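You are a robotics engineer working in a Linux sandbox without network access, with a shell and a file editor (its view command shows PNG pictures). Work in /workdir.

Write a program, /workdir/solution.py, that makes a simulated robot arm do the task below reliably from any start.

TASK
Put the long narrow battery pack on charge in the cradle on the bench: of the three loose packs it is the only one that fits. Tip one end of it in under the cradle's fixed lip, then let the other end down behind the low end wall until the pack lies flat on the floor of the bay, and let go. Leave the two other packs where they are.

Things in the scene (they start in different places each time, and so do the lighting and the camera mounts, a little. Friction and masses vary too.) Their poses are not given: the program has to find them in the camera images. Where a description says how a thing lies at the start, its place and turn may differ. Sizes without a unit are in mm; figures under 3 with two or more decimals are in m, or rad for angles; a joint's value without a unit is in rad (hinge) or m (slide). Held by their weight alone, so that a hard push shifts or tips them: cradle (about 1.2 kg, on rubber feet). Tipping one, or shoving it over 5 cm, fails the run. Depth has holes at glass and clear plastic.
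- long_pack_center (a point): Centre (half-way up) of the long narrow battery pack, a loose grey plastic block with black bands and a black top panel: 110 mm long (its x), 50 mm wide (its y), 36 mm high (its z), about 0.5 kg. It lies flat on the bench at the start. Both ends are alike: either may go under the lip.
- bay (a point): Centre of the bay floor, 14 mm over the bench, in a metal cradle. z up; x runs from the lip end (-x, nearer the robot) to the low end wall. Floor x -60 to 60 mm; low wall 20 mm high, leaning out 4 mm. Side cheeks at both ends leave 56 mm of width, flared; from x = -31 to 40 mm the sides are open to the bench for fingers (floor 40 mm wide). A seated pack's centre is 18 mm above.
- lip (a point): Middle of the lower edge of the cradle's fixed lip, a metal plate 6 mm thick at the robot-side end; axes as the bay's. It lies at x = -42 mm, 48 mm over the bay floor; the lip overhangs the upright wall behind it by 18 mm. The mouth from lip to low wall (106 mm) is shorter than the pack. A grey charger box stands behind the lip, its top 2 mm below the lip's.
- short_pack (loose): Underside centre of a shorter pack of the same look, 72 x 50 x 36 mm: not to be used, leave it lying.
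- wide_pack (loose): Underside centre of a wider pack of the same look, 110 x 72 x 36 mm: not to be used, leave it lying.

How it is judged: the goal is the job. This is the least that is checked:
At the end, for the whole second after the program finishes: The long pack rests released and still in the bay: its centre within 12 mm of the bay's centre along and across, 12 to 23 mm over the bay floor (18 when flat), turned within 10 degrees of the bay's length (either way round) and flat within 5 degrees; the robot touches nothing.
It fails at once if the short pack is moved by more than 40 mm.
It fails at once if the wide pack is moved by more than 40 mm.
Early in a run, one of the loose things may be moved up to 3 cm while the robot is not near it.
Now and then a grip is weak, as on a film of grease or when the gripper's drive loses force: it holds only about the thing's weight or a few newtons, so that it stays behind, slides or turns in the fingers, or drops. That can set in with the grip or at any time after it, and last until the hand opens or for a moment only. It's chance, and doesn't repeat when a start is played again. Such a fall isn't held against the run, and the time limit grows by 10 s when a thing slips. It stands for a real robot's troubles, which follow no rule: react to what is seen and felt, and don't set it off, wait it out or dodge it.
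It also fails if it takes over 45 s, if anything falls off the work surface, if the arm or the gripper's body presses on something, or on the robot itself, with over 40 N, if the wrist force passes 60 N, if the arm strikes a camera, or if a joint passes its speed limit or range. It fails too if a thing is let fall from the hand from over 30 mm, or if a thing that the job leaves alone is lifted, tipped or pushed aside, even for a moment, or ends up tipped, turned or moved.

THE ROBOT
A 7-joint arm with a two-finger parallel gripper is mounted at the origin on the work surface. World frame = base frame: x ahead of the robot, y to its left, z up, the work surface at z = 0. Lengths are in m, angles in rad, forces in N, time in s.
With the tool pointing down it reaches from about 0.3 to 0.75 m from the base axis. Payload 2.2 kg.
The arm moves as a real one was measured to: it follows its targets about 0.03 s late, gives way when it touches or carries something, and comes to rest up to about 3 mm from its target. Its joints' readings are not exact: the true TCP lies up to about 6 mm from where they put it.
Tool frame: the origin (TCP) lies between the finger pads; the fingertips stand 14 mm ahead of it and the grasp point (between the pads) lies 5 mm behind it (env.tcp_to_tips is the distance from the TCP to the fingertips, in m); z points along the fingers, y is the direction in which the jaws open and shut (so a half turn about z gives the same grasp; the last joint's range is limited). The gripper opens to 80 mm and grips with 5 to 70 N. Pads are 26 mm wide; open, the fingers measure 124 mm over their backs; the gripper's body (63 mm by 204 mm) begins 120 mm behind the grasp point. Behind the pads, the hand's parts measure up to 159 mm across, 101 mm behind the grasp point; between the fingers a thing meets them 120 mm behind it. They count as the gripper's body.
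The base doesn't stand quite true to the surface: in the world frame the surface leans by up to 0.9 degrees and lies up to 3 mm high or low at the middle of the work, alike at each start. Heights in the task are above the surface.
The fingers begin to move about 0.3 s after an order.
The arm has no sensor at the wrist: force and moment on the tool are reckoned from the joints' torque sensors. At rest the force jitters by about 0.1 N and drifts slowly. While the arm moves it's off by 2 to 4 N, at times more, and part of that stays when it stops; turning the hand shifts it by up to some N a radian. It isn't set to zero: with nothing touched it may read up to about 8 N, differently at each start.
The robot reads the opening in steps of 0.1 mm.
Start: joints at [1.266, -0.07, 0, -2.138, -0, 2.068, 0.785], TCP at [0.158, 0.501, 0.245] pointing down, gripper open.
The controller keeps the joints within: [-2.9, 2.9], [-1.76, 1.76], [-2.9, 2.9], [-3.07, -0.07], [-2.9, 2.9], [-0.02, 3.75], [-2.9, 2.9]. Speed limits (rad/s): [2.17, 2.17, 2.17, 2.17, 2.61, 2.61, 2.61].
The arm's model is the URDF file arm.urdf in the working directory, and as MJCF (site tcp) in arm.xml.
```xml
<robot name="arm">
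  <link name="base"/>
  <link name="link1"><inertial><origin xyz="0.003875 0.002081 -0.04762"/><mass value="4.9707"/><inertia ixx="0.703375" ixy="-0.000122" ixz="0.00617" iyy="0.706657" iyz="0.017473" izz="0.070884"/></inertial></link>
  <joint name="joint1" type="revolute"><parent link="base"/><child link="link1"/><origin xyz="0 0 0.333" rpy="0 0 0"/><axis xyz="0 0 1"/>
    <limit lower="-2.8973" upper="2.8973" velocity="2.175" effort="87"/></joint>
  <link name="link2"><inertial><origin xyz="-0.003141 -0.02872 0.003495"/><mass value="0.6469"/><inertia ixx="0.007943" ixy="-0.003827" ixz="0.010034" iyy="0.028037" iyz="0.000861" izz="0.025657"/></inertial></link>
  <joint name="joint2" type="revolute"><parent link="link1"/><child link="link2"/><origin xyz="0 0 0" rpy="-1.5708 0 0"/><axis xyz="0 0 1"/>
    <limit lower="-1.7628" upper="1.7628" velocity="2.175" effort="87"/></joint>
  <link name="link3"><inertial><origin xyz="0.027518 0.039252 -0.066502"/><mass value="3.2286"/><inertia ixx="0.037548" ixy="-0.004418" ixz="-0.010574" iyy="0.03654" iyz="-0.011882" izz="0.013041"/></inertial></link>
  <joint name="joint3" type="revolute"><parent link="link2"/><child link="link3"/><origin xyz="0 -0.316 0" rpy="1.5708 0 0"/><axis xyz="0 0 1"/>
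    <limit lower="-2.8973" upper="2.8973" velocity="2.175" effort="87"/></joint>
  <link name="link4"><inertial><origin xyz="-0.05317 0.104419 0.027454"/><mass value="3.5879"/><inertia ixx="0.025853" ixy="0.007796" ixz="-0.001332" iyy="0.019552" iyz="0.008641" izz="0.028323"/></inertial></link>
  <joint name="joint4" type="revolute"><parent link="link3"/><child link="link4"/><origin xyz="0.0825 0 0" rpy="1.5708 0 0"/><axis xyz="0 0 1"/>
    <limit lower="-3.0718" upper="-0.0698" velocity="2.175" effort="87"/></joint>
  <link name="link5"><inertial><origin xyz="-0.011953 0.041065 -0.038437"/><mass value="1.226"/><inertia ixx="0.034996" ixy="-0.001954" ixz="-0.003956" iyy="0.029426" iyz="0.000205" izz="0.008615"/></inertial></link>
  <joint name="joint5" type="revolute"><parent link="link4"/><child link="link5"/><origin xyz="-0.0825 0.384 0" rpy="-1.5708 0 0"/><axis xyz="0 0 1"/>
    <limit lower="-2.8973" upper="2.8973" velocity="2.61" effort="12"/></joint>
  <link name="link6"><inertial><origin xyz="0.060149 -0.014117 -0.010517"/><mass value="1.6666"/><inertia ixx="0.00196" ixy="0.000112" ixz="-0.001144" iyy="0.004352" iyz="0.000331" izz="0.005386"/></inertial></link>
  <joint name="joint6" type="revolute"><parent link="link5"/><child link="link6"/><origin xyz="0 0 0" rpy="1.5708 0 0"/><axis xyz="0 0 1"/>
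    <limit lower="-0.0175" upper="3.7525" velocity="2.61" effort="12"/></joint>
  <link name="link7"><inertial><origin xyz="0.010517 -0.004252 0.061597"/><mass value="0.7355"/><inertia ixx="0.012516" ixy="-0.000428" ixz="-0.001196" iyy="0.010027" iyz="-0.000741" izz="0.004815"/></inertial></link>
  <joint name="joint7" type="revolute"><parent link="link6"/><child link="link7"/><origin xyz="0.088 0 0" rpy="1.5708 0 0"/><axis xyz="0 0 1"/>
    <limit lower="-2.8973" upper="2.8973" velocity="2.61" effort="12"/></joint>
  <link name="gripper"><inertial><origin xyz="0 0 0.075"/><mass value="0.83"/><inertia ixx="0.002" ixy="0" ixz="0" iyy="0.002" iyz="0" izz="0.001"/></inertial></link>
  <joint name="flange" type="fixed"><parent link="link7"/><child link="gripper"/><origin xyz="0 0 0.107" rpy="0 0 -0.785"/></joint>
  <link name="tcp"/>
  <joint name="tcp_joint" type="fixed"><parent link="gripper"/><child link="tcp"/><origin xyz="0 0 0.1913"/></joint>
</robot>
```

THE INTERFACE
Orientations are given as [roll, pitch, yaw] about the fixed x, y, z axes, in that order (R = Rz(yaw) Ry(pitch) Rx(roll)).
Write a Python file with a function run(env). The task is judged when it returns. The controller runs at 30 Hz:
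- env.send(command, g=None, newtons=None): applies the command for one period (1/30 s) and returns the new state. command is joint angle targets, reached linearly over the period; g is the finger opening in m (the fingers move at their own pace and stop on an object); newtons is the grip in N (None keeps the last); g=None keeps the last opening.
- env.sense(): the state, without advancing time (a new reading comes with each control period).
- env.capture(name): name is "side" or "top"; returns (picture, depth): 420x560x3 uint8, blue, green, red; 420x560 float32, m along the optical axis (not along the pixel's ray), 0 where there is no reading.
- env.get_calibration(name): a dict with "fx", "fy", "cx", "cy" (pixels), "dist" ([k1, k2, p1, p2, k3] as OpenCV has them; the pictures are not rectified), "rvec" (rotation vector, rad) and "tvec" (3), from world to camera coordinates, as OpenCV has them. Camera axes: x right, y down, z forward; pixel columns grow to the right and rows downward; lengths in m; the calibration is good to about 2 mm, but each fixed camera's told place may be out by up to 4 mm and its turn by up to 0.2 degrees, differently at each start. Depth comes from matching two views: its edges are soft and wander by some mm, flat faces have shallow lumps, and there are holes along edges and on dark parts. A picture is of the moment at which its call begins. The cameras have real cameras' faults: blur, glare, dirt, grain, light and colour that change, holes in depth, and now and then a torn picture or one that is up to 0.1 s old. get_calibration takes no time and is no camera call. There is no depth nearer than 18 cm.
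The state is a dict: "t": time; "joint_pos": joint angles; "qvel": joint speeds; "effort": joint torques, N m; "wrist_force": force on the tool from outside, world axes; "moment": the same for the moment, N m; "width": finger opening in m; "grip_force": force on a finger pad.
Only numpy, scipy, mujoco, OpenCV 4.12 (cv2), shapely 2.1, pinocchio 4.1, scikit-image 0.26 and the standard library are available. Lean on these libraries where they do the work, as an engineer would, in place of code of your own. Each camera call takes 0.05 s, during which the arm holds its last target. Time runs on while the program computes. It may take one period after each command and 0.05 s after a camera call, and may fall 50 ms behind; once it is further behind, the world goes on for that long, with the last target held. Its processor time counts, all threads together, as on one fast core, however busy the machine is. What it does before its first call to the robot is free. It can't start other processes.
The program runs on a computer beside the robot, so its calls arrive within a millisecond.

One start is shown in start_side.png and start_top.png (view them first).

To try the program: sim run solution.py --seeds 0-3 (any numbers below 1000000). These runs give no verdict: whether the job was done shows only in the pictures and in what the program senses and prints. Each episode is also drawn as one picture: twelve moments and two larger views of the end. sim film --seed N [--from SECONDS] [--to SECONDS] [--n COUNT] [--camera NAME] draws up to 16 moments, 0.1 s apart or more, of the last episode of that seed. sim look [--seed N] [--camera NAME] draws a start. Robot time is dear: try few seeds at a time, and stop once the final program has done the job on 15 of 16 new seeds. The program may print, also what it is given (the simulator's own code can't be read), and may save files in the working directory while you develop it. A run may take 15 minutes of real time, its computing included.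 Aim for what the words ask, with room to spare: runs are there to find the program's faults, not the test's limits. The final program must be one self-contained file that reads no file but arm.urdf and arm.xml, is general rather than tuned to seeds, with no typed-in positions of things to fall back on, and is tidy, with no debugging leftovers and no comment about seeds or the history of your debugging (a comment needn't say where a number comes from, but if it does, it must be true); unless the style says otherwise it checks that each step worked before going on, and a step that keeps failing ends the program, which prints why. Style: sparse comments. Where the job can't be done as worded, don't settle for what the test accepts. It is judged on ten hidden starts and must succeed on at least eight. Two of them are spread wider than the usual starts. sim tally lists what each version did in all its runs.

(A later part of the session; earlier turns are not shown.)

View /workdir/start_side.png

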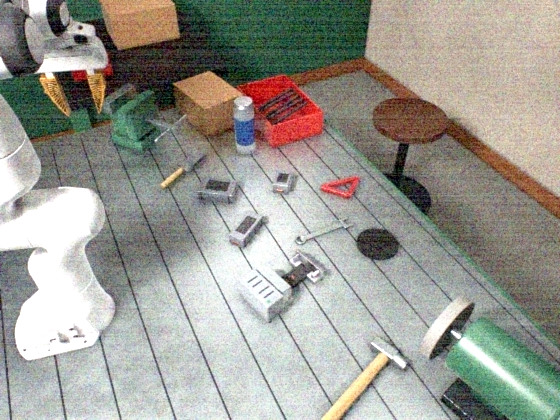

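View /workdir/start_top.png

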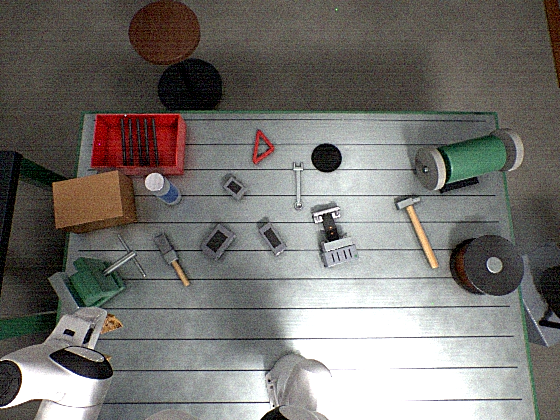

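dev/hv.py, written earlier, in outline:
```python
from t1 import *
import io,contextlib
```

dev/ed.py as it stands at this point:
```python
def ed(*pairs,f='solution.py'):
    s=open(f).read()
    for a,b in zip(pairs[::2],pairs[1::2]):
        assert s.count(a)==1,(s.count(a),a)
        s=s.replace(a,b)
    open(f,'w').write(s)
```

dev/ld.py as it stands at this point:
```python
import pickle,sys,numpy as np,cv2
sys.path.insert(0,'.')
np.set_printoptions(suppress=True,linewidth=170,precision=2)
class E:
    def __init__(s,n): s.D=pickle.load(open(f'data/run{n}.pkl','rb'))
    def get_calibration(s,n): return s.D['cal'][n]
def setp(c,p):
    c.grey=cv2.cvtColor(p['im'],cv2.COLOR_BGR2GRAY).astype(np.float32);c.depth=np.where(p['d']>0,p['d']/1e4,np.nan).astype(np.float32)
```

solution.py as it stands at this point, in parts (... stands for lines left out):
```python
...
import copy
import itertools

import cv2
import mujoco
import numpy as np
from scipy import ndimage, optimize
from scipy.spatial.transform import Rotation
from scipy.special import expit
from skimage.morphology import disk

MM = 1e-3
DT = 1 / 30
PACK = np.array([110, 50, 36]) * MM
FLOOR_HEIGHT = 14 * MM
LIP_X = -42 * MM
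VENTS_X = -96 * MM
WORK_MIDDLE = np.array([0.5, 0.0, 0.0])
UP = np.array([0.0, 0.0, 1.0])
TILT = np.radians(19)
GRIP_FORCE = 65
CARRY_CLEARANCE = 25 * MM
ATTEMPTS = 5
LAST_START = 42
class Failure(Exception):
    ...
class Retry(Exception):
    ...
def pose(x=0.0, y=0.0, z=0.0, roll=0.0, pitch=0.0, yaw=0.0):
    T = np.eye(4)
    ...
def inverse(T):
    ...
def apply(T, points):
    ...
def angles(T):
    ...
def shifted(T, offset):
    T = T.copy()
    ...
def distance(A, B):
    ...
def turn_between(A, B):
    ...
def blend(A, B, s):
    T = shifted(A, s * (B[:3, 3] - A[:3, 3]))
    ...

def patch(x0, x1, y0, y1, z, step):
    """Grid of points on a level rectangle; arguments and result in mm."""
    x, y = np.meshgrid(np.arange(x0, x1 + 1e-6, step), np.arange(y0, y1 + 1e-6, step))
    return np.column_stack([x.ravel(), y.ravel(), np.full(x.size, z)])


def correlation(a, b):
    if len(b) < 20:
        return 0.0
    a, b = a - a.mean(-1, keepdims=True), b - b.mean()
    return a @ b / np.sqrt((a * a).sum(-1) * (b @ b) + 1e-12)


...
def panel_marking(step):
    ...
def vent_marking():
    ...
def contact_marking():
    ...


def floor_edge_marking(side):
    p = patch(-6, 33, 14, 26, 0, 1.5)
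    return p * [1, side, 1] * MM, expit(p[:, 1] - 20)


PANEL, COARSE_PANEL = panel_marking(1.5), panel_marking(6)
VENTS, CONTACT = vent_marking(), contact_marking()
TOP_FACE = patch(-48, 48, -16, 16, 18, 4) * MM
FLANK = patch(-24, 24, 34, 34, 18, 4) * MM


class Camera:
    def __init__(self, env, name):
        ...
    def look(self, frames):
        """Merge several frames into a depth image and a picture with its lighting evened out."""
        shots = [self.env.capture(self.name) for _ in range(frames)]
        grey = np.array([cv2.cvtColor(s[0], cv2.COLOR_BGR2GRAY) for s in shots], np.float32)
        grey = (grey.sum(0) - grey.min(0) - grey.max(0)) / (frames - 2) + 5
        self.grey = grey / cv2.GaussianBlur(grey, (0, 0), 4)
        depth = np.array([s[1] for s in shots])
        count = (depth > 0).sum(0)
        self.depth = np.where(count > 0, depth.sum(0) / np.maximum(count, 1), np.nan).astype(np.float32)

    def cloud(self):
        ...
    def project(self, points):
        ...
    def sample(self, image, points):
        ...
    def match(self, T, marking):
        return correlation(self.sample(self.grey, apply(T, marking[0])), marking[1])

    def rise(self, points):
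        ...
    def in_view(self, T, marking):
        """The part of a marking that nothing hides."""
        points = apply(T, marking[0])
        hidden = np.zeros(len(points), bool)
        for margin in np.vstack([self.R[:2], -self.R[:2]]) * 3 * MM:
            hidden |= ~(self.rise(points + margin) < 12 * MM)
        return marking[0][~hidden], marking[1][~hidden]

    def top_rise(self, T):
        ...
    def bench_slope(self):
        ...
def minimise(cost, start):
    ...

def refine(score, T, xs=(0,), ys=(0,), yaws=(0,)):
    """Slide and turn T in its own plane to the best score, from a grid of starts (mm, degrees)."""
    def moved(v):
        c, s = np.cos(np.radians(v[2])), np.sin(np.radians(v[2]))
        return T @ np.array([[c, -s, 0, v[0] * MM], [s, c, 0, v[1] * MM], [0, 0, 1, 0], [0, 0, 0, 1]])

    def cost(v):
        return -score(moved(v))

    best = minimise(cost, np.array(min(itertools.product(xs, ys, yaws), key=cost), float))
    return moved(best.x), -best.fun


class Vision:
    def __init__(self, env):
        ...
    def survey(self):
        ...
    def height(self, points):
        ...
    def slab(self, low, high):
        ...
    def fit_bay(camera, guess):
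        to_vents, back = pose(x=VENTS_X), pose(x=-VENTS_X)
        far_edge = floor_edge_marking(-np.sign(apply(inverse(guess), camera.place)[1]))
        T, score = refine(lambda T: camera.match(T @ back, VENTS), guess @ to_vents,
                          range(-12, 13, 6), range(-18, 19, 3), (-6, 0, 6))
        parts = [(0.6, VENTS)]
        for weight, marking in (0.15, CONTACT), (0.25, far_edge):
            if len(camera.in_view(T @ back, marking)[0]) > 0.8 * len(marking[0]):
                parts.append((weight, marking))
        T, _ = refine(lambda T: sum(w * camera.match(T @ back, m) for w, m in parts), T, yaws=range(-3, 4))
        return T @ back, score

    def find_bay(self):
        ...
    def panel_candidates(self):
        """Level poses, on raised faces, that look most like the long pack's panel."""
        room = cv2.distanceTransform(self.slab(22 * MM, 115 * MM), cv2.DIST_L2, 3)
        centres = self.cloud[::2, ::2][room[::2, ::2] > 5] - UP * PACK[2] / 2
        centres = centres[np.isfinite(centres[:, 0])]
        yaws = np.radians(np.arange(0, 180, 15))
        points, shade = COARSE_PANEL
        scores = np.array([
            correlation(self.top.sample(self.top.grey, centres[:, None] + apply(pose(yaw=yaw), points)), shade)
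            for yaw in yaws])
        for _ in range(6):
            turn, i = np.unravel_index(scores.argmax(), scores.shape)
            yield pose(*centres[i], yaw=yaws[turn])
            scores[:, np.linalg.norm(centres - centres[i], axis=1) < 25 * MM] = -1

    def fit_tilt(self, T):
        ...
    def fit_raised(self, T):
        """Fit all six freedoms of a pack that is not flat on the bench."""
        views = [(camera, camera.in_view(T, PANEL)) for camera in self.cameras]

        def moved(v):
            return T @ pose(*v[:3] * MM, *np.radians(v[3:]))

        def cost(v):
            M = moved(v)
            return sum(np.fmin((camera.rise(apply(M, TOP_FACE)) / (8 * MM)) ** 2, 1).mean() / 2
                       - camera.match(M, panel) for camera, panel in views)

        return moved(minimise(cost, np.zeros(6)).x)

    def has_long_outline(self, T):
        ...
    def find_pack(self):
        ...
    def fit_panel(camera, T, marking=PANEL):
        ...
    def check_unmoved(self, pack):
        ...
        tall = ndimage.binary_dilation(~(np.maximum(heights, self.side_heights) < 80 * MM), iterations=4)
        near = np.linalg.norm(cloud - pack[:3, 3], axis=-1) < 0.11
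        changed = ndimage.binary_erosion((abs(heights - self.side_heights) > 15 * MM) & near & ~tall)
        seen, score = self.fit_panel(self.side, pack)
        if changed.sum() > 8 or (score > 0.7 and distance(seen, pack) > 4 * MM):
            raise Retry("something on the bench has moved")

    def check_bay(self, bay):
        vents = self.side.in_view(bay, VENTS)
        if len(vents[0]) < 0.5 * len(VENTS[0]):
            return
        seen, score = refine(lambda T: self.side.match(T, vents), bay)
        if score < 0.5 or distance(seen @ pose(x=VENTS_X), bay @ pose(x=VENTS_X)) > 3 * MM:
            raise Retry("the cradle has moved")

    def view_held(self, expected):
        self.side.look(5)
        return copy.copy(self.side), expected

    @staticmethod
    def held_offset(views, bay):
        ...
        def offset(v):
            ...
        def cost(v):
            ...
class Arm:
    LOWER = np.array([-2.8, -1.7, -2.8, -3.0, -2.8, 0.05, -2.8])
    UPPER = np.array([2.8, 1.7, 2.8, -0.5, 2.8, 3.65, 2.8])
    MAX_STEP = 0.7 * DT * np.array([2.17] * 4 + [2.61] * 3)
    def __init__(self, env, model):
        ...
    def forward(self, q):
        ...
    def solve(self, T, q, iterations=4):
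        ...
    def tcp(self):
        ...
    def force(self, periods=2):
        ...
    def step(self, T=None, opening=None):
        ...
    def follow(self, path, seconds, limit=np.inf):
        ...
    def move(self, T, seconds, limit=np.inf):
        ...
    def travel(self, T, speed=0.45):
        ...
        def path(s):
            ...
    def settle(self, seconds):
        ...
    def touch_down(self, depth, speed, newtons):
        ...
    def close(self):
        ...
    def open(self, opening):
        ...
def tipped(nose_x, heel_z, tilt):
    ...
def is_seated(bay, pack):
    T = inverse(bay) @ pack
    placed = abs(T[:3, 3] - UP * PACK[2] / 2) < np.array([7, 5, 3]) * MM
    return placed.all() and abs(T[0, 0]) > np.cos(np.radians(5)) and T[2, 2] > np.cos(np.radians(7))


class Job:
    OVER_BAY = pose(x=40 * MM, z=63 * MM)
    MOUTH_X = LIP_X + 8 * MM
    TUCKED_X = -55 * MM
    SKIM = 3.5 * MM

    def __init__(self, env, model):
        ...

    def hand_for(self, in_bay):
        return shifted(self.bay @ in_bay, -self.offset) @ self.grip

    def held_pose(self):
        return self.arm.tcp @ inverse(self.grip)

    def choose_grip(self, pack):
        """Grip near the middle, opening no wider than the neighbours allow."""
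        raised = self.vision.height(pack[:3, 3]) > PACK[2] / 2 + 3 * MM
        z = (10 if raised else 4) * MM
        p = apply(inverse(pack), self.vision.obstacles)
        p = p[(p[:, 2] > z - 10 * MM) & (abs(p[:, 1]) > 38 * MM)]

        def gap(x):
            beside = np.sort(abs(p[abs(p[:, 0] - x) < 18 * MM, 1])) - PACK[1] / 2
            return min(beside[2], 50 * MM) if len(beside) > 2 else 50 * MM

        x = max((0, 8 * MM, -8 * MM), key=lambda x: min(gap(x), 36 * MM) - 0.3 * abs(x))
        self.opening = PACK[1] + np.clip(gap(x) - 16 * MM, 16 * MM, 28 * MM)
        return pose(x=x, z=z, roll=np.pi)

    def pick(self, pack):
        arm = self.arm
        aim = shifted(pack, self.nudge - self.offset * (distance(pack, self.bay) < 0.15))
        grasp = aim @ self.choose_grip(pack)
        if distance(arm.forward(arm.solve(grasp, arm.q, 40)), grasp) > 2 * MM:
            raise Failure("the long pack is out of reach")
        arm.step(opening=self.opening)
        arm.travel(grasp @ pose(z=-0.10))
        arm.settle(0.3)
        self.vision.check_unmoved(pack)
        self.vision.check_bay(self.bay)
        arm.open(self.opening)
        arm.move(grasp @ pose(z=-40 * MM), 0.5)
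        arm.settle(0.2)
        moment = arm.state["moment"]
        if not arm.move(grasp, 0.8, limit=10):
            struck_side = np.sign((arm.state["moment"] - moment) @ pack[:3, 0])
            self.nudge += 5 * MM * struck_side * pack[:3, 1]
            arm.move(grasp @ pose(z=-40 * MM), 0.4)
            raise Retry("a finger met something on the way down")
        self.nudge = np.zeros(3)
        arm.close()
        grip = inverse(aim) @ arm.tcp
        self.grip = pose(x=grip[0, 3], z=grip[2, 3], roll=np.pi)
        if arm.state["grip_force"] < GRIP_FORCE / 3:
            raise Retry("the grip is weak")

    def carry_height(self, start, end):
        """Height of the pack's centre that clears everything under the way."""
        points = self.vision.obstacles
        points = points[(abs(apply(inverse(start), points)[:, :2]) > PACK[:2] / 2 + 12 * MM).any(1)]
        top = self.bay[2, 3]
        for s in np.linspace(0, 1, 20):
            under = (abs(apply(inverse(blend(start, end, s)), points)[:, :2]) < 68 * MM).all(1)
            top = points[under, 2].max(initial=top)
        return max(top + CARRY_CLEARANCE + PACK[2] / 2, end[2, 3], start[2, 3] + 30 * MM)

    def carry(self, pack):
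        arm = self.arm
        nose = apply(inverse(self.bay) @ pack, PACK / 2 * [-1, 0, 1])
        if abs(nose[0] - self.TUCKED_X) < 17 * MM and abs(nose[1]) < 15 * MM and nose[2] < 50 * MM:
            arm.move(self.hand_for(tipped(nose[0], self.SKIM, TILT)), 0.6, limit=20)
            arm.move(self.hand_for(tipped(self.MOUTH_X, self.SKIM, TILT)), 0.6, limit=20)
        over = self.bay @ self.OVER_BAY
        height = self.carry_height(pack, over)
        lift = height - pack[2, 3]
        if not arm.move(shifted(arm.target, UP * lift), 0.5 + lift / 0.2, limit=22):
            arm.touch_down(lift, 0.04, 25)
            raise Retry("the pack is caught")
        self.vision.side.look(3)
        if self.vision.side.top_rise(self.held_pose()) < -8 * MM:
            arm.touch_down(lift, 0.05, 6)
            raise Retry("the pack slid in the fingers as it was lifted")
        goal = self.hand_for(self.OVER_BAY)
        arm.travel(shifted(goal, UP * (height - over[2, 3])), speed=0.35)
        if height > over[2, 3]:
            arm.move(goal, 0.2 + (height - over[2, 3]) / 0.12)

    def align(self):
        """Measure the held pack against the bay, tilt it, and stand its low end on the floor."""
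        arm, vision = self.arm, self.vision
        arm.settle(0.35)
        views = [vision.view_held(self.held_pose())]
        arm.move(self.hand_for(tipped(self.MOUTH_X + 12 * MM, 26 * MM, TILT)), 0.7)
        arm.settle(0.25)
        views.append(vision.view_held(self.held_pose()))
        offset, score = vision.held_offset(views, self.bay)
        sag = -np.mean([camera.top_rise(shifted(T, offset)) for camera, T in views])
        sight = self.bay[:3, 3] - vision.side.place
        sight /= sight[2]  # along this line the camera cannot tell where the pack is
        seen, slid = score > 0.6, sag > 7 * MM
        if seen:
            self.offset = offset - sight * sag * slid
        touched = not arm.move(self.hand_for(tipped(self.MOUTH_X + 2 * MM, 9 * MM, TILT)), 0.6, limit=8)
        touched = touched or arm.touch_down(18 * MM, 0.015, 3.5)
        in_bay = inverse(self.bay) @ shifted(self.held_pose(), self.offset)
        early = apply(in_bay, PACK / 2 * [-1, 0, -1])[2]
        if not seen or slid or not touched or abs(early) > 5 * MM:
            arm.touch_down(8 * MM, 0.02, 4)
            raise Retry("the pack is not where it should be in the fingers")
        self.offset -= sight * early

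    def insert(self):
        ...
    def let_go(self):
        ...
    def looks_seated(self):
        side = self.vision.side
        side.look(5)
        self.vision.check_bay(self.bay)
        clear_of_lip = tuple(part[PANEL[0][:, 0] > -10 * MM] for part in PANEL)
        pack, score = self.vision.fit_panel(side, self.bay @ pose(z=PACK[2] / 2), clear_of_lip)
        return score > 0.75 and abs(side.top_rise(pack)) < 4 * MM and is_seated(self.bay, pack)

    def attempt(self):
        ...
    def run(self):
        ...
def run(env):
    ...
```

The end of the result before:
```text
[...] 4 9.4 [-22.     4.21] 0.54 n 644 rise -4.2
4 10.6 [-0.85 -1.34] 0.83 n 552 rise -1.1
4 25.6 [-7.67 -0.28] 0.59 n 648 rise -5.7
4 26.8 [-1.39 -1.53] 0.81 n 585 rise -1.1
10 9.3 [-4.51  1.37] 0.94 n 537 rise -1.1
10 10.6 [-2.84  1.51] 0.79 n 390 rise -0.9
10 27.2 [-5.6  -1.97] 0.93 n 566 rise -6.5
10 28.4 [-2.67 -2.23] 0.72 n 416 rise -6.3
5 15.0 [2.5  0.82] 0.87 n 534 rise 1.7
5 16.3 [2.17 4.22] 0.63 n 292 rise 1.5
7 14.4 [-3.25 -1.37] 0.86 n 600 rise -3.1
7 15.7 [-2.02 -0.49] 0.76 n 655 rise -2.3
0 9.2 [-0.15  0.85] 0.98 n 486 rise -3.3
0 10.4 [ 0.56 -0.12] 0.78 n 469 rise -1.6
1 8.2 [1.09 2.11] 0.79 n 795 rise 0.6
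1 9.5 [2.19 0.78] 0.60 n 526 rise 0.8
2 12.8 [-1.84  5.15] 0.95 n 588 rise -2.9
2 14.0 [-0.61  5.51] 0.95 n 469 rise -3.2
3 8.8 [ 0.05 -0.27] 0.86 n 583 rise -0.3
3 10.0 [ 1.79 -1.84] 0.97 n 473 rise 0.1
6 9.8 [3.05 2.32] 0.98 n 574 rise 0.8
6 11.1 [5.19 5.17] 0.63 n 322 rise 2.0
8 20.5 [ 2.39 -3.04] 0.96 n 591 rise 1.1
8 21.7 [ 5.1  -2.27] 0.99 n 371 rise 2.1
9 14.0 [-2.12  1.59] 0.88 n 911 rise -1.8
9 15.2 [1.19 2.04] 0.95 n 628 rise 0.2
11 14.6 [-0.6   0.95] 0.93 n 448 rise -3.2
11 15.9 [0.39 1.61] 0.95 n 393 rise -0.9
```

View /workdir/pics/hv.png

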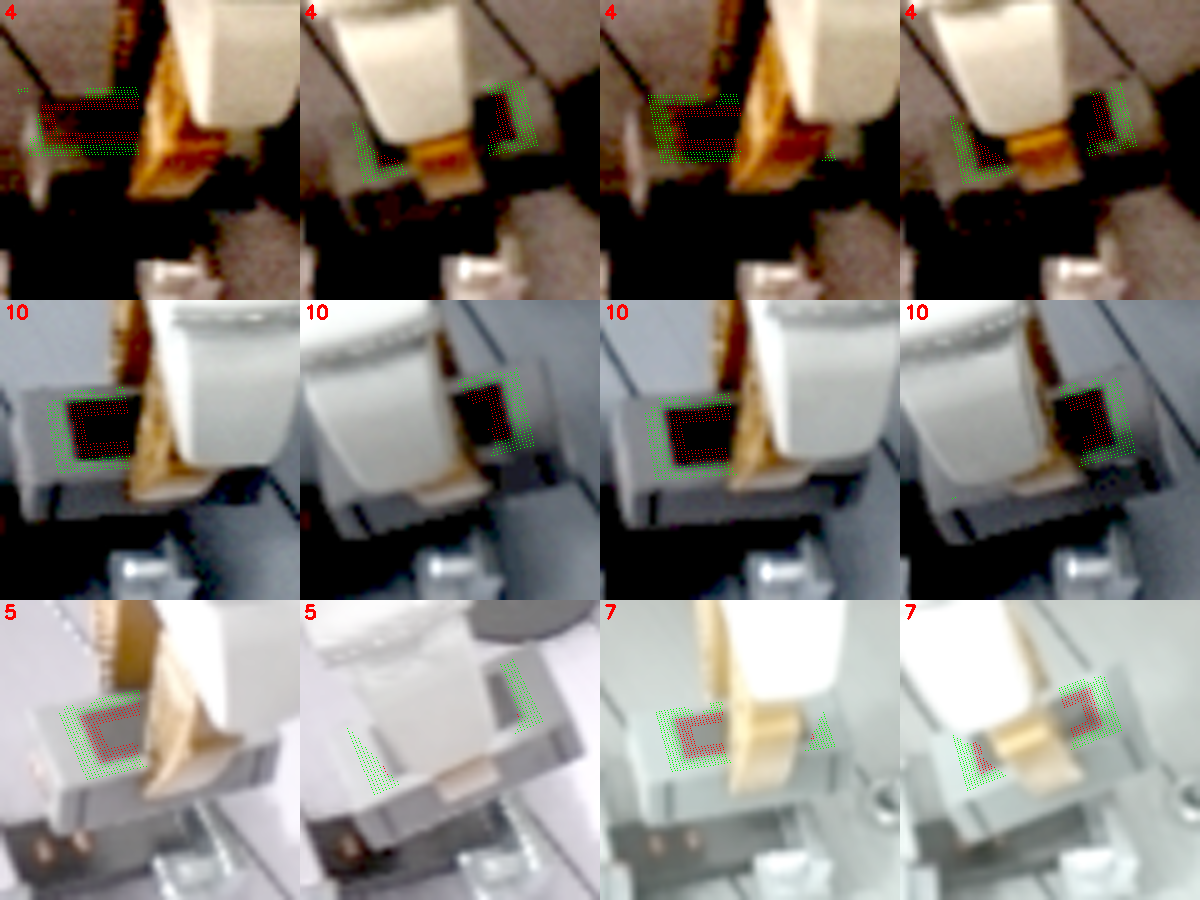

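```bash
cd /workdir; cat > dev/alt.py <<'E'
from hv import *
from scipy.spatial.distance import cdist
def mk(c,raw,M,mode):
    P,S=M
    if mode=='cur': return lambda T:c.match(T,M)
    if mode=='raw': return lambda T:correlation(c.sample(raw,apply(T,P)),S)
    K=np.exp(-cdist(P,P,'sqeuclidean')/(2*(mode*MM)**2));K/=K.sum(1,keepdims=True);S2=S-K@S
    def f(T):
        a=c.sample(raw,apply(T,P));return correlation(a/(K@a),S2)
    return f
def fit(c,p,T,b,mode,M=PANEL):
    raw=cv2.cvtColor(p['im'],cv2.COLOR_BGR2GRAY).astype(np.float32)+5
    sh=np.zeros(2)
    for st in(range(-9,10,3),(0,)):
        f=mk(c,raw,c.in_view(shifted(T,b[:3,:2]@sh*MM),M),mode);cost=lambda v:-f(shifted(T,b[:3,:2]@v*MM))
        r=minimise(cost,min((sh+v for v in itertools.product(st,st)),key=cost));sh=r.x
    return '%5.1f %5.1f %.2f |'%(*sh,-r.fun)
for s in range(12):
    for b,views in episodes(s):
        for c,T,p in views: print('%2d held'%s,*[fit(c,p,T,b,m) for m in('cur','raw',8,4)])
    for p in [p for p in L(s).D['pics'] if p['n']=='side'][-1-(s==0):]:
        setp(c,p);print('   seat',*[fit(c,p,b@pose(z=.018),b,m,tuple(q[PANEL[0][:,0]>-.01] for q in PANEL)) for m in('cur','raw',8,4)],'yaw %.0f'%np.degrees(angles(b)[2]))
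E
OMP_NUM_THREADS=1 python dev/alt.py
```

```text
 0 held  -0.2   0.9 0.98 |  -0.2   0.9 0.98 |  -0.4   1.0 0.99 |  -0.4   1.0 0.98 |
 0 held   0.6  -0.1 0.78 |   0.6  -0.1 0.78 |   0.5   1.4 0.96 |   0.7   1.5 0.95 |
   seat   1.3   0.6 1.00 |   1.3   0.6 1.00 |   1.0   0.8 1.00 |   1.1   0.9 0.98 | yaw -25
   seat   1.3   0.5 1.00 |   1.3   0.5 1.00 |   1.0   0.7 1.00 |   1.1   0.7 0.99 | yaw -25
 1 held   1.1   2.1 0.79 |   1.1   2.1 0.79 |   0.2   2.1 0.83 |   0.4   2.2 0.80 |
 1 held   2.2   0.8 0.60 |   2.2   0.8 0.60 |   1.8   0.8 0.63 |   1.7   1.2 0.58 |
   seat  -0.0  -1.5 0.98 |  -0.0  -1.5 0.98 |  -0.8  -1.0 0.99 |  -0.9  -1.1 0.95 | yaw 17
 2 held  -1.8   5.1 0.95 |  -1.8   5.1 0.95 |  -1.9   4.8 0.97 |  -2.0   4.9 0.95 |
 2 held  -0.6   5.5 0.95 |  -0.6   5.5 0.95 |  -1.2   5.2 0.98 |  -1.2   5.0 0.96 |
   seat   1.2   2.0 0.99 |   1.2   2.0 0.99 |   0.9   1.7 0.99 |   0.8   1.6 0.96 | yaw -22
 3 held   0.0  -0.3 0.86 |   0.0  -0.3 0.86 |  -0.2  -0.5 0.96 |   0.0  -0.4 0.94 |
 3 held   1.8  -1.8 0.97 |   1.8  -1.8 0.97 |   1.9  -1.8 0.98 |   2.0  -1.8 0.96 |
   seat   0.8  -0.8 0.99 |   0.8  -0.8 0.99 |   0.5  -0.9 0.99 |   0.5  -1.0 0.97 | yaw 1
 4 held -22.0   4.2 0.54 | -22.0   4.2 0.54 | -14.3   4.8 0.42 | -12.4   5.0 0.34 |
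 4 held  -0.9  -1.3 0.83 |  -0.9  -1.3 0.83 |  -0.4  -0.9 0.87 |  -0.4  -1.0 0.85 |
 4 held  -7.7  -0.3 0.59 |  -7.7  -0.3 0.59 |  -7.5   1.5 0.47 |  -6.9  -5.9 0.34 |
 4 held  -1.4  -1.5 0.81 |  -1.4  -1.5 0.81 |  -1.0  -2.1 0.85 |  -0.9  -2.3 0.80 |
   seat   2.8   0.9 0.88 |   2.8   0.9 0.88 |   3.1   0.2 0.92 |   3.2   0.1 0.86 | yaw -22
 5 held   2.5   0.8 0.87 |   2.5   0.8 0.87 |   2.4   0.6 0.91 |   2.5   0.8 0.88 |
 5 held   2.2   4.2 0.63 |   2.2   4.2 0.63 |   3.5   4.1 0.92 |   3.6   3.7 0.95 |
   seat   0.9  -0.3 0.99 |   0.9  -0.3 0.99 |   0.9  -0.3 0.99 |   0.9  -0.3 0.98 | yaw -13
 6 held   3.1   2.3 0.98 |   3.1   2.3 0.98 |   2.9   2.1 0.99 |   3.0   2.1 0.97 |
 6 held   5.2   5.2 0.63 |   5.2   5.2 0.63 |   4.4   3.7 0.98 |   4.5   3.6 0.97 |
   seat   0.4  -0.2 1.00 |   0.4  -0.2 1.00 |   0.2  -0.1 0.99 |   0.1  -0.1 0.98 | yaw -9
 7 held  -3.3  -1.4 0.86 |  -3.3  -1.4 0.86 |  -4.7  -1.6 0.98 |  -4.8  -1.6 0.95 |
 7 held  -2.0  -0.5 0.76 |  -2.0  -0.5 0.76 |  -2.9   0.1 0.96 |  -2.8  -0.1 0.94 |
   seat   1.9   2.9 0.99 |   1.9   2.9 0.99 |   1.6   2.8 0.99 |   1.6   2.9 0.96 | yaw -16
 8 held   2.4  -3.0 0.96 |   2.4  -3.0 0.96 |   2.1  -3.1 0.98 |   2.1  -3.0 0.97 |
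 8 held   5.1  -2.3 0.99 |   5.1  -2.3 0.99 |   5.3  -2.1 0.99 |   5.3  -2.1 0.98 |
   seat   0.6   0.8 1.00 |   0.6   0.8 1.00 |   0.4   0.9 0.99 |   0.3   0.9 0.98 | yaw 10
 9 held  -2.1   1.6 0.88 |  -2.1   1.6 0.88 |  -2.3   1.8 0.92 |  -2.2   1.7 0.90 |
 9 held   1.2   2.0 0.95 |   1.2   2.0 0.95 |   1.4   2.3 0.98 |   1.4   2.3 0.97 |
   seat   0.6   0.3 0.97 |   0.6   0.3 0.97 |   1.1   0.5 0.99 |   1.0   0.5 0.97 | yaw 10
10 held  -4.5   1.4 0.94 |  -4.5   1.4 0.94 |  -4.6   1.4 0.96 |  -4.6   1.4 0.93 |
10 held  -2.8   1.5 0.79 |  -2.8   1.5 0.79 |  -2.5   1.7 0.93 |  -2.4   1.6 0.93 |
10 held  -5.6  -2.0 0.93 |  -5.6  -2.0 0.93 |  -5.8  -2.0 0.96 |  -5.7  -2.0 0.93 |
10 held  -2.7  -2.2 0.72 |  -2.7  -2.2 0.72 |  -1.9  -1.5 0.90 |  -2.0  -1.5 0.89 |
   seat   1.1   2.0 0.99 |   1.1   2.0 0.99 |   0.9   2.2 0.99 |   1.0   2.2 0.98 | yaw -19
11 held  -0.6   1.0 0.93 |  -0.6   1.0 0.93 |  -0.2   1.2 0.97 |  -0.3   1.3 0.94 |
11 held   0.4   1.6 0.95 |   0.4   1.6 0.95 |   0.9   2.0 0.97 |   1.1   2.3 0.96 |
   seat   1.1   0.6 0.98 |   1.1   0.6 0.98 |   0.9   1.1 0.98 |   0.9   1.2 0.96 | yaw -25
```

```bash
cd /workdir; PYTHONPATH=dev python - <<'E'
from ed import ed
s=open('solution.py').read()
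def cut(a,b): return s[s.index(a):s.index(b)]
ed(cut("def correlation","PANEL, COARSE"),'''class Marking:
    """Points on a thing with the brightness expected at each, matched under uneven light."""

    def __init__(self, points, shade):
        self.points, self.shade = points, shade
        weights = np.exp(-np.minimum(cdist(points, points, "sqeuclidean") / (2 * (8 * MM) ** 2), 20), dtype=np.float32)
        self.smooth = weights / weights.sum(0)
        self.pattern = shade - shade @ self.smooth

    def __len__(self):
        return len(self.points)

    def part(self, keep):
        return self if keep.all() else Marking(self.points[keep], self.shade[keep])

    def correlation(self, samples):
        if len(self) < 20:
            return 0.0
        a, b = samples / (samples @ self.smooth), self.pattern - self.pattern.mean()
        a -= a.mean(-1, keepdims=True)
        return a @ b / np.sqrt((a * a).sum(-1) * (b @ b) + 1e-12)


def panel_marking(step):
    p = patch(-42, 42, -21, 21, 18, step)
    inside = np.minimum(33.5 - abs(p[:, 0]), 15 - abs(p[:, 1]))
    return Marking(p[inside < 8] * MM, -expit(inside[inside < 8]))


def vent_marking():
    p = patch(-21, 21, -36, 36, 52, 2)
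    slots = sum(np.exp(-(p[:, 1] - y) ** 2 / 8) for y in (-30, -12, 12, 30))
    return Marking(p * MM + [VENTS_X, 0, 0], -slots * expit(15 - abs(p[:, 0])))


def contact_marking():
    p = patch(2, 18, -12, 12, 0.5, 1)
    return Marking(p * MM, np.exp(-(p[:, 0] - 10) ** 2 / 10) * expit(5 - abs(p[:, 1])))


def floor_edge_marking(side):
    p = patch(-6, 33, 14, 26, 0, 1.5)
    return Marking(p * [1, side, 1] * MM, expit(p[:, 1] - 20))


''',
"from scipy.spatial.transform","from scipy.spatial.distance import cdist\nfrom scipy.spatial.transform",
"Merge several frames into a depth image and a picture with its lighting evened out.","Merge several frames, leaving out each pixel's darkest and brightest value.",
"""        grey = (grey.sum(0) - grey.min(0) - grey.max(0)) / (frames - 2) + 5
        self.grey = grey / cv2.GaussianBlur(grey, (0, 0), 4)
""","""        self.grey = (grey.sum(0) - grey.min(0) - grey.max(0)) / (frames - 2) + 5
""",
"correlation(self.sample(self.grey, apply(T, marking[0])), marking[1])","marking.correlation(self.sample(self.grey, apply(T, marking.points)))",
"points = apply(T, marking[0])","points = apply(T, marking.points)",
"return marking[0][~hidden], marking[1][~hidden]","return marking.part(~hidden)",
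"len(camera.in_view(T @ back, marking)[0]) > 0.8 * len(marking[0])","len(camera.in_view(T @ back, marking)) > 0.8 * len(marking)",
cut("        points, shade = COARSE","        for _ in range(6):"),"""        turned = [apply(pose(yaw=yaw), COARSE_PANEL.points) for yaw in yaws]
        scores = np.array([COARSE_PANEL.correlation(self.top.sample(self.top.grey, centres[:, None] + points))
                           for points in turned])
""",
cut("    def check_bay","    def view_held"),'''    def track_bay(self, bay):
        """The bay as the last side picture shows it, or None if it cannot be made out."""
        vents = self.side.in_view(bay, VENTS)
        seen, score = refine(lambda T: self.side.match(T, vents), bay)
        if score > 0.7 and distance(seen @ pose(x=VENTS_X), bay @ pose(x=VENTS_X)) < 1 * MM:
            return bay
        seen, _ = refine(lambda T: self.side.match(T, VENTS), bay, range(-35, 36, 7), range(-33, 34, 3))
        seen, score = self.fit_bay(self.side, seen)
        if score < 0.65:
            return None
        local = apply(inverse(bay), self.obstacles)
        cradle = local[(abs(local[:, :2] + [25 * MM, 0]) < [0.105, 0.06]).all(1)]
        self.obstacles = np.vstack([self.obstacles, apply(seen, cradle)])
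        return seen

''',
cut("        def cost(v):\n            scores = [","class Arm"),'''        def scores(v):
            return np.array([camera.match(shifted(T, offset(v)), panel) for (camera, T), panel in zip(views, panels)])

        def cost(v):
            return np.log(1.05 - np.maximum(scores(v), 0) ** 2) @ shares

        shift = np.zeros(2)
        for starts in (range(-15, 16, 3), (0,)):
            panels = [camera.in_view(shifted(T, offset(shift)), PANEL) for camera, T in views]
            shares = np.array([len(panel) / len(PANEL) for panel in panels])
            shift = minimise(cost, min((shift + v for v in itertools.product(starts, starts)), key=cost)).x
        return offset(shift), max(scores(shift) * (shares > 0.15))


''',
"""        self.vision.check_bay(self.bay)
        arm.open""","        arm.open",
"""        over = self.bay @ self.OVER_BAY
        height = self.carry_height(pack, over)
        lift = height - pack[2, 3]
""","""        lift = self.carry_height(pack) - pack[2, 3]
""",
"""        goal = self.hand_for(self.OVER_BAY)
        arm.travel(shifted(goal, UP * (height - over[2, 3])), speed=0.35)
        if height > over[2, 3]:
            arm.move(goal, 0.2 + (height - over[2, 3]) / 0.12)
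""","""        self.update_bay()
        self.bay_approach(self.carry_height(pack) - (self.bay @ self.OVER_BAY)[2, 3])

    def bay_approach(self, extra_height):
        self.arm.travel(shifted(self.hand_for(self.OVER_BAY), UP * extra_height), speed=0.35)
        if extra_height > 0:
            self.arm.move(self.hand_for(self.OVER_BAY), 0.25 + extra_height / 0.12)
""".replace("""        self.bay_approach(self.carry_height(pack) - (self.bay @ self.OVER_BAY)[2, 3])

    def bay_approach(self, extra_height):
""","""        extra_height = self.carry_height(pack) - (self.bay @ self.OVER_BAY)[2, 3]
""").replace("self.arm.","arm."),
"""    def carry_height(self, start, end):
        \"\"\"Height of the pack's centre that clears everything under the way.\"\"\"
""","""    def carry_height(self, start):
        \"\"\"Height of the pack's centre that clears everything on the way to the bay.\"\"\"
        end = self.bay @ self.OVER_BAY
""","[:, :2]) < 68 * MM)","[:, :2]) < [85 * MM, 70 * MM])",
"pose(x=40 * MM, z=63 * MM)","pose(x=50 * MM, z=63 * MM)",
"    def choose_grip","""    def update_bay(self):
        seen = self.vision.track_bay(self.bay)
        if seen is not None:
            self.bay = seen
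        return seen is not None

    def choose_grip""",
"""        self.vision.check_unmoved(pack)
""","""        self.vision.check_unmoved(pack)
        self.update_bay()
""",
"""        views = [vision.view_held(self.held_pose())]
""","""        views = [vision.view_held(self.held_pose())]
        bay_seen = self.update_bay()
""",
"26 * MM, TILT)), 0.7)","28 * MM, TILT)), 0.8)",
"[-1, 0, -1])[2]\n        if not seen or slid or not touched or abs(early) > 5 * MM:","[-1, 0, -1])[2] + self.TOUCH_GIVE\n        if not (bay_seen and seen and touched) or slid or abs(early) > 6 * MM:",
'Retry("the pack is not where it should be in the fingers")','Retry("the pack is not where it should be in the fingers" if bay_seen else "the cradle is not seen")',
"    SKIM = 3.5 * MM\n","    SKIM = 3 * MM\n    TOUCH_GIVE = 1 * MM\n",
"""        self.vision.check_bay(self.bay)
        clear_of_lip = tuple(part[PANEL[0][:, 0] > -10 * MM] for part in PANEL)
""","""        if not self.update_bay():
            return False
        clear_of_lip = PANEL.part(PANEL.points[:, 0] > -10 * MM)
""")
ed("astype(np.float32);c.depth","astype(np.float32)+5;c.depth",f='dev/ld.py')
E
cat >> dev/rec.py <<'E'
_hook(Vision,'track_bay',lambda s,l,r:'%.2f '%l['score']+('' if r is l['bay'] else fmt(inverse(l['bay'])@r)))
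E
cat > dev/t2.py <<'E'
from hv import *
for s in sys.argv[1:]:
    e=L(s);v=Vision(e);k=0;print('seed',s)
    for p in e.D['pics']:
        o=io.StringIO()
        if p['n']=='top':
            e.k=k;k+=1;t=time.process_time()
            with contextlib.redirect_stdout(o): b,pk=v.survey()
            ls=[l.replace(']',' ').split() for l in o.getvalue().splitlines()]
            print('\n  ',fmt(pk),'bay',[(l[-2],l[-1]) for l in ls if l[0]=='fit_bay'],'panels',*[l[-1] for l in ls if l[0]=='fit_panel'],'cpu %.2f'%(time.process_time()-t),end='\n     track ')
        else:
            setp(v.side,p)
            with contextlib.redirect_stdout(o): r=v.track_bay(b)
            print('.' if r is b else None if r is None else fmt(inverse(b)@r),end=' ')
    print()
    for b,views in episodes(s):
        o,sc=Vision.held_offset([w[:2] for w in views],b);print('     held',b[:3,:2].T@o*1e3,'%.2f'%sc)
E
OMP_NUM_THREADS=1 python dev/t2.py 0 1 2 3 4 5 6 7 8 9 10 11 | grep .
```

```text
seed 0
   [441.1 208.3  16.9][-0.6  0.1 91.1] bay [('-25.', '0.96'), ('-25.6', '0.98')] panels 0.97 0.98 0.72 0.76 0.69 0.73 0.58 0.50 0.63 0.98 cpu 0.57
     track . . . . . . 
   [ 541.2 -288.2   32.6][ -2.1  -0.  -25.6] bay [('-25.5', '0.96'), ('-24.9', '0.98')] panels 0.72 0.76 0.88 0.88 0.74 0.76 0.65 0.60 0.69 0.73 cpu 0.76
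     track . 
     held [-0.13  0.89] 0.99
seed 1
   [470.7 170.9  17.3][-0.3 -0.6 17.9] bay [('17.5', '0.93'), ('17.4', '0.98')] panels 0.96 0.96 0.74 0.72 0.76 0.75 0.74 0.72 0.60 0.51 0.96 0.96 cpu 0.66
     track . . . . . . 
     held [0.82 2.44] 0.83
seed 2
   [386.6 377.2  14.9][-0.8 -0.6 41.9] bay [('-21.4', '0.95'), ('-22.', '0.98')] panels 0.98 0.95 0.76 0.76 0.73 0.77 0.73 0.77 cpu 0.57
     track . [-1.3 28.8 -0. ][-0.   0.  -0.2] 
   [386.4 376.3  15.3][-1.7  1.  42.4] bay [('-21.5', '0.96'), ('-21.9', '0.97')] panels 0.98 0.95 0.76 0.76 0.74 0.76 0.73 0.76 0.98 0.96 cpu 0.91
     track . . . . . . 
     held [-1.31  4.75] 0.98
seed 3
   [692.5 140.8  19.9][-0.4 -0.8  1.9] bay [('1.', '0.95'), ('0.3', '0.97')] panels 0.97 0.96 0.74 0.62 0.75 0.73 0.74 0.64 0.15 0.07 cpu 1.08
     track . . . . . . 
     held [ 1.18 -1.24] 0.97
seed 4
   [561.9  86.9  18.5][-0.7 -0.1 70.8] bay [('-22.5', '0.96'), ('-22.', '0.97')] panels 0.98 0.98 0.74 0.75 0.73 0.73 0.36 0.62 cpu 0.65
     track . . . . . 
   [ 686.1 -220.5   47.3][  0.2 -13.  -21.4] bay [('-22.2', '0.96'), ('-21.8', '0.97')] panels 0.97 0.95 0.77 0.62 0.74 0.75 0.61 0.67 cpu 0.74
     track . . . . . . 
     held [-0.31 -0.43] 0.87
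     held [-0.97 -1.79] 0.85
seed 5
   [491.4 180.4  17.4][  0.5  -0.6 -49.2] bay [('-13.', '0.96'), ('-12.9', '0.97')] panels 0.98 0.97 0.76 0.72 0.76 0.69 0.83 0.59 0.75 0.72 0.45 0.12 cpu 1.05
     track . . 
   [510.1 166.6  17.7][  0.5  -0.6 -49.2] bay [('-13.', '0.96'), ('-12.9', '0.97')] panels 0.98 0.97 0.76 0.69 0.73 0.70 0.75 0.71 cpu 0.50
     track . . . . . . 
     held [2.48 0.89] 0.90
seed 6
   [430.6 236.2  15.4][  0.5  -0.8 -54.2] bay [('-8.4', '0.95'), ('-9.3', '0.99')] panels 0.97 0.97 0.75 0.76 0.76 0.75 0.72 0.74 cpu 0.54
     track . . . . . . 
     held [3.8  2.35] 0.98
seed 7
   [574.2  49.   18.9][-0.9  0.2 85.4] bay [('-15.3', '0.96'), ('-15.9', '0.93')] panels 0.97 0.98 0.74 0.74 0.75 0.74 0.74 0.75 0.54 0.19 cpu 0.86
     track . [20.1 13.6  0. ][ 0.   0.  -0.4] 
   [574.2  49.   18.9][-0.9  0.2 85.4] bay [('-15.4', '0.96'), ('-16.1', '0.93')] panels 0.98 0.98 0.74 0.75 0.74 0.75 0.62 0.25 cpu 0.81
     track . . . . . . 
     held [-3.73 -1.14] 0.96
seed 8
   [433.2 294.5  15.8][-0.7  0.1 72.9] bay [('10.3', '0.95'), ('10.', '0.98')] panels 0.99 0.98 0.76 0.75 0.71 0.74 0.62 0.98 0.74 0.78 cpu 0.55
     track . . 
   [449.9 299.   15.9][-0.7  0.1 73.1] bay [('10.3', '0.95'), ('10.', '0.98')] panels 0.99 0.97 0.75 0.75 0.74 0.77 0.74 0.78 cpu 0.55
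     track . . 
   [454.2 297.7  16. ][-0.7  0.1 73.5] bay [('10.3', '0.95'), ('9.9', '0.98')] panels 0.99 0.97 0.76 0.76 0.74 0.77 0.61 0.97 cpu 0.54
     track . . . . . . 
     held [ 2.97 -3.16] 0.97
seed 9
   [435.  122.8  16.9][-0.5 -0.6 29.7] bay [('9.3', '0.95'), ('9.9', '0.98')] panels 0.98 0.97 0.75 0.74 0.73 0.70 0.76 0.72 cpu 0.60
     track . . 
   [421.8 142.5  16.6][-0.5 -0.6 29.7] bay [('9.3', '0.95'), ('9.9', '0.98')] panels 0.98 0.97 0.76 0.72 0.74 0.70 0.72 0.74 0.59 0.56 cpu 0.77
     track . . . . . . 
     held [0.25 1.9 ] 0.97
seed 10
   [403.4 215.5  16.6][-0.7 -0.2 71.6] bay [('-19.2', '0.95'), ('-19.3', '0.98')] panels 0.98 0.98 0.74 0.77 0.75 0.76 0.75 0.74 0.55 0.56 cpu 1.01
     track . . [-16.5   5.8  -0. ][0.  0.  0.4] [-16.5   5.9   0. ][0.  0.  0.5] [-16.4   5.9  -0. ][0.  0.  0.5] 
   [ 505.9 -278.3   44. ][ -1.  -12.7 -18.8] bay [('-19.1', '0.95'), ('-18.8', '0.98')] panels 0.95 0.98 0.75 0.76 0.75 0.77 0.74 0.74 0.55 0.57 cpu 1.49
     track . . . . . . 
     held [-4.02  1.38] 0.96
     held [-5.24 -1.97] 0.96
seed 11
   [640.5 103.5  19.3][-0.2 -0.7 -4.4] bay [('-24.6', '0.95'), ('-24.8', '0.97')] panels 0.96 0.98 0.76 0.73 0.74 0.75 0.54 0.55 cpu 0.90
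     track . . 
   [645.9  82.7  19.5][-0.2 -0.7 -4.3] bay [('-24.6', '0.95'), ('-24.8', '0.97')] panels 0.96 0.98 0.73 0.75 0.72 0.74 0.75 0.73 cpu 0.60
     track . . . . . . 
     held [0.38 1.35] 0.97
```

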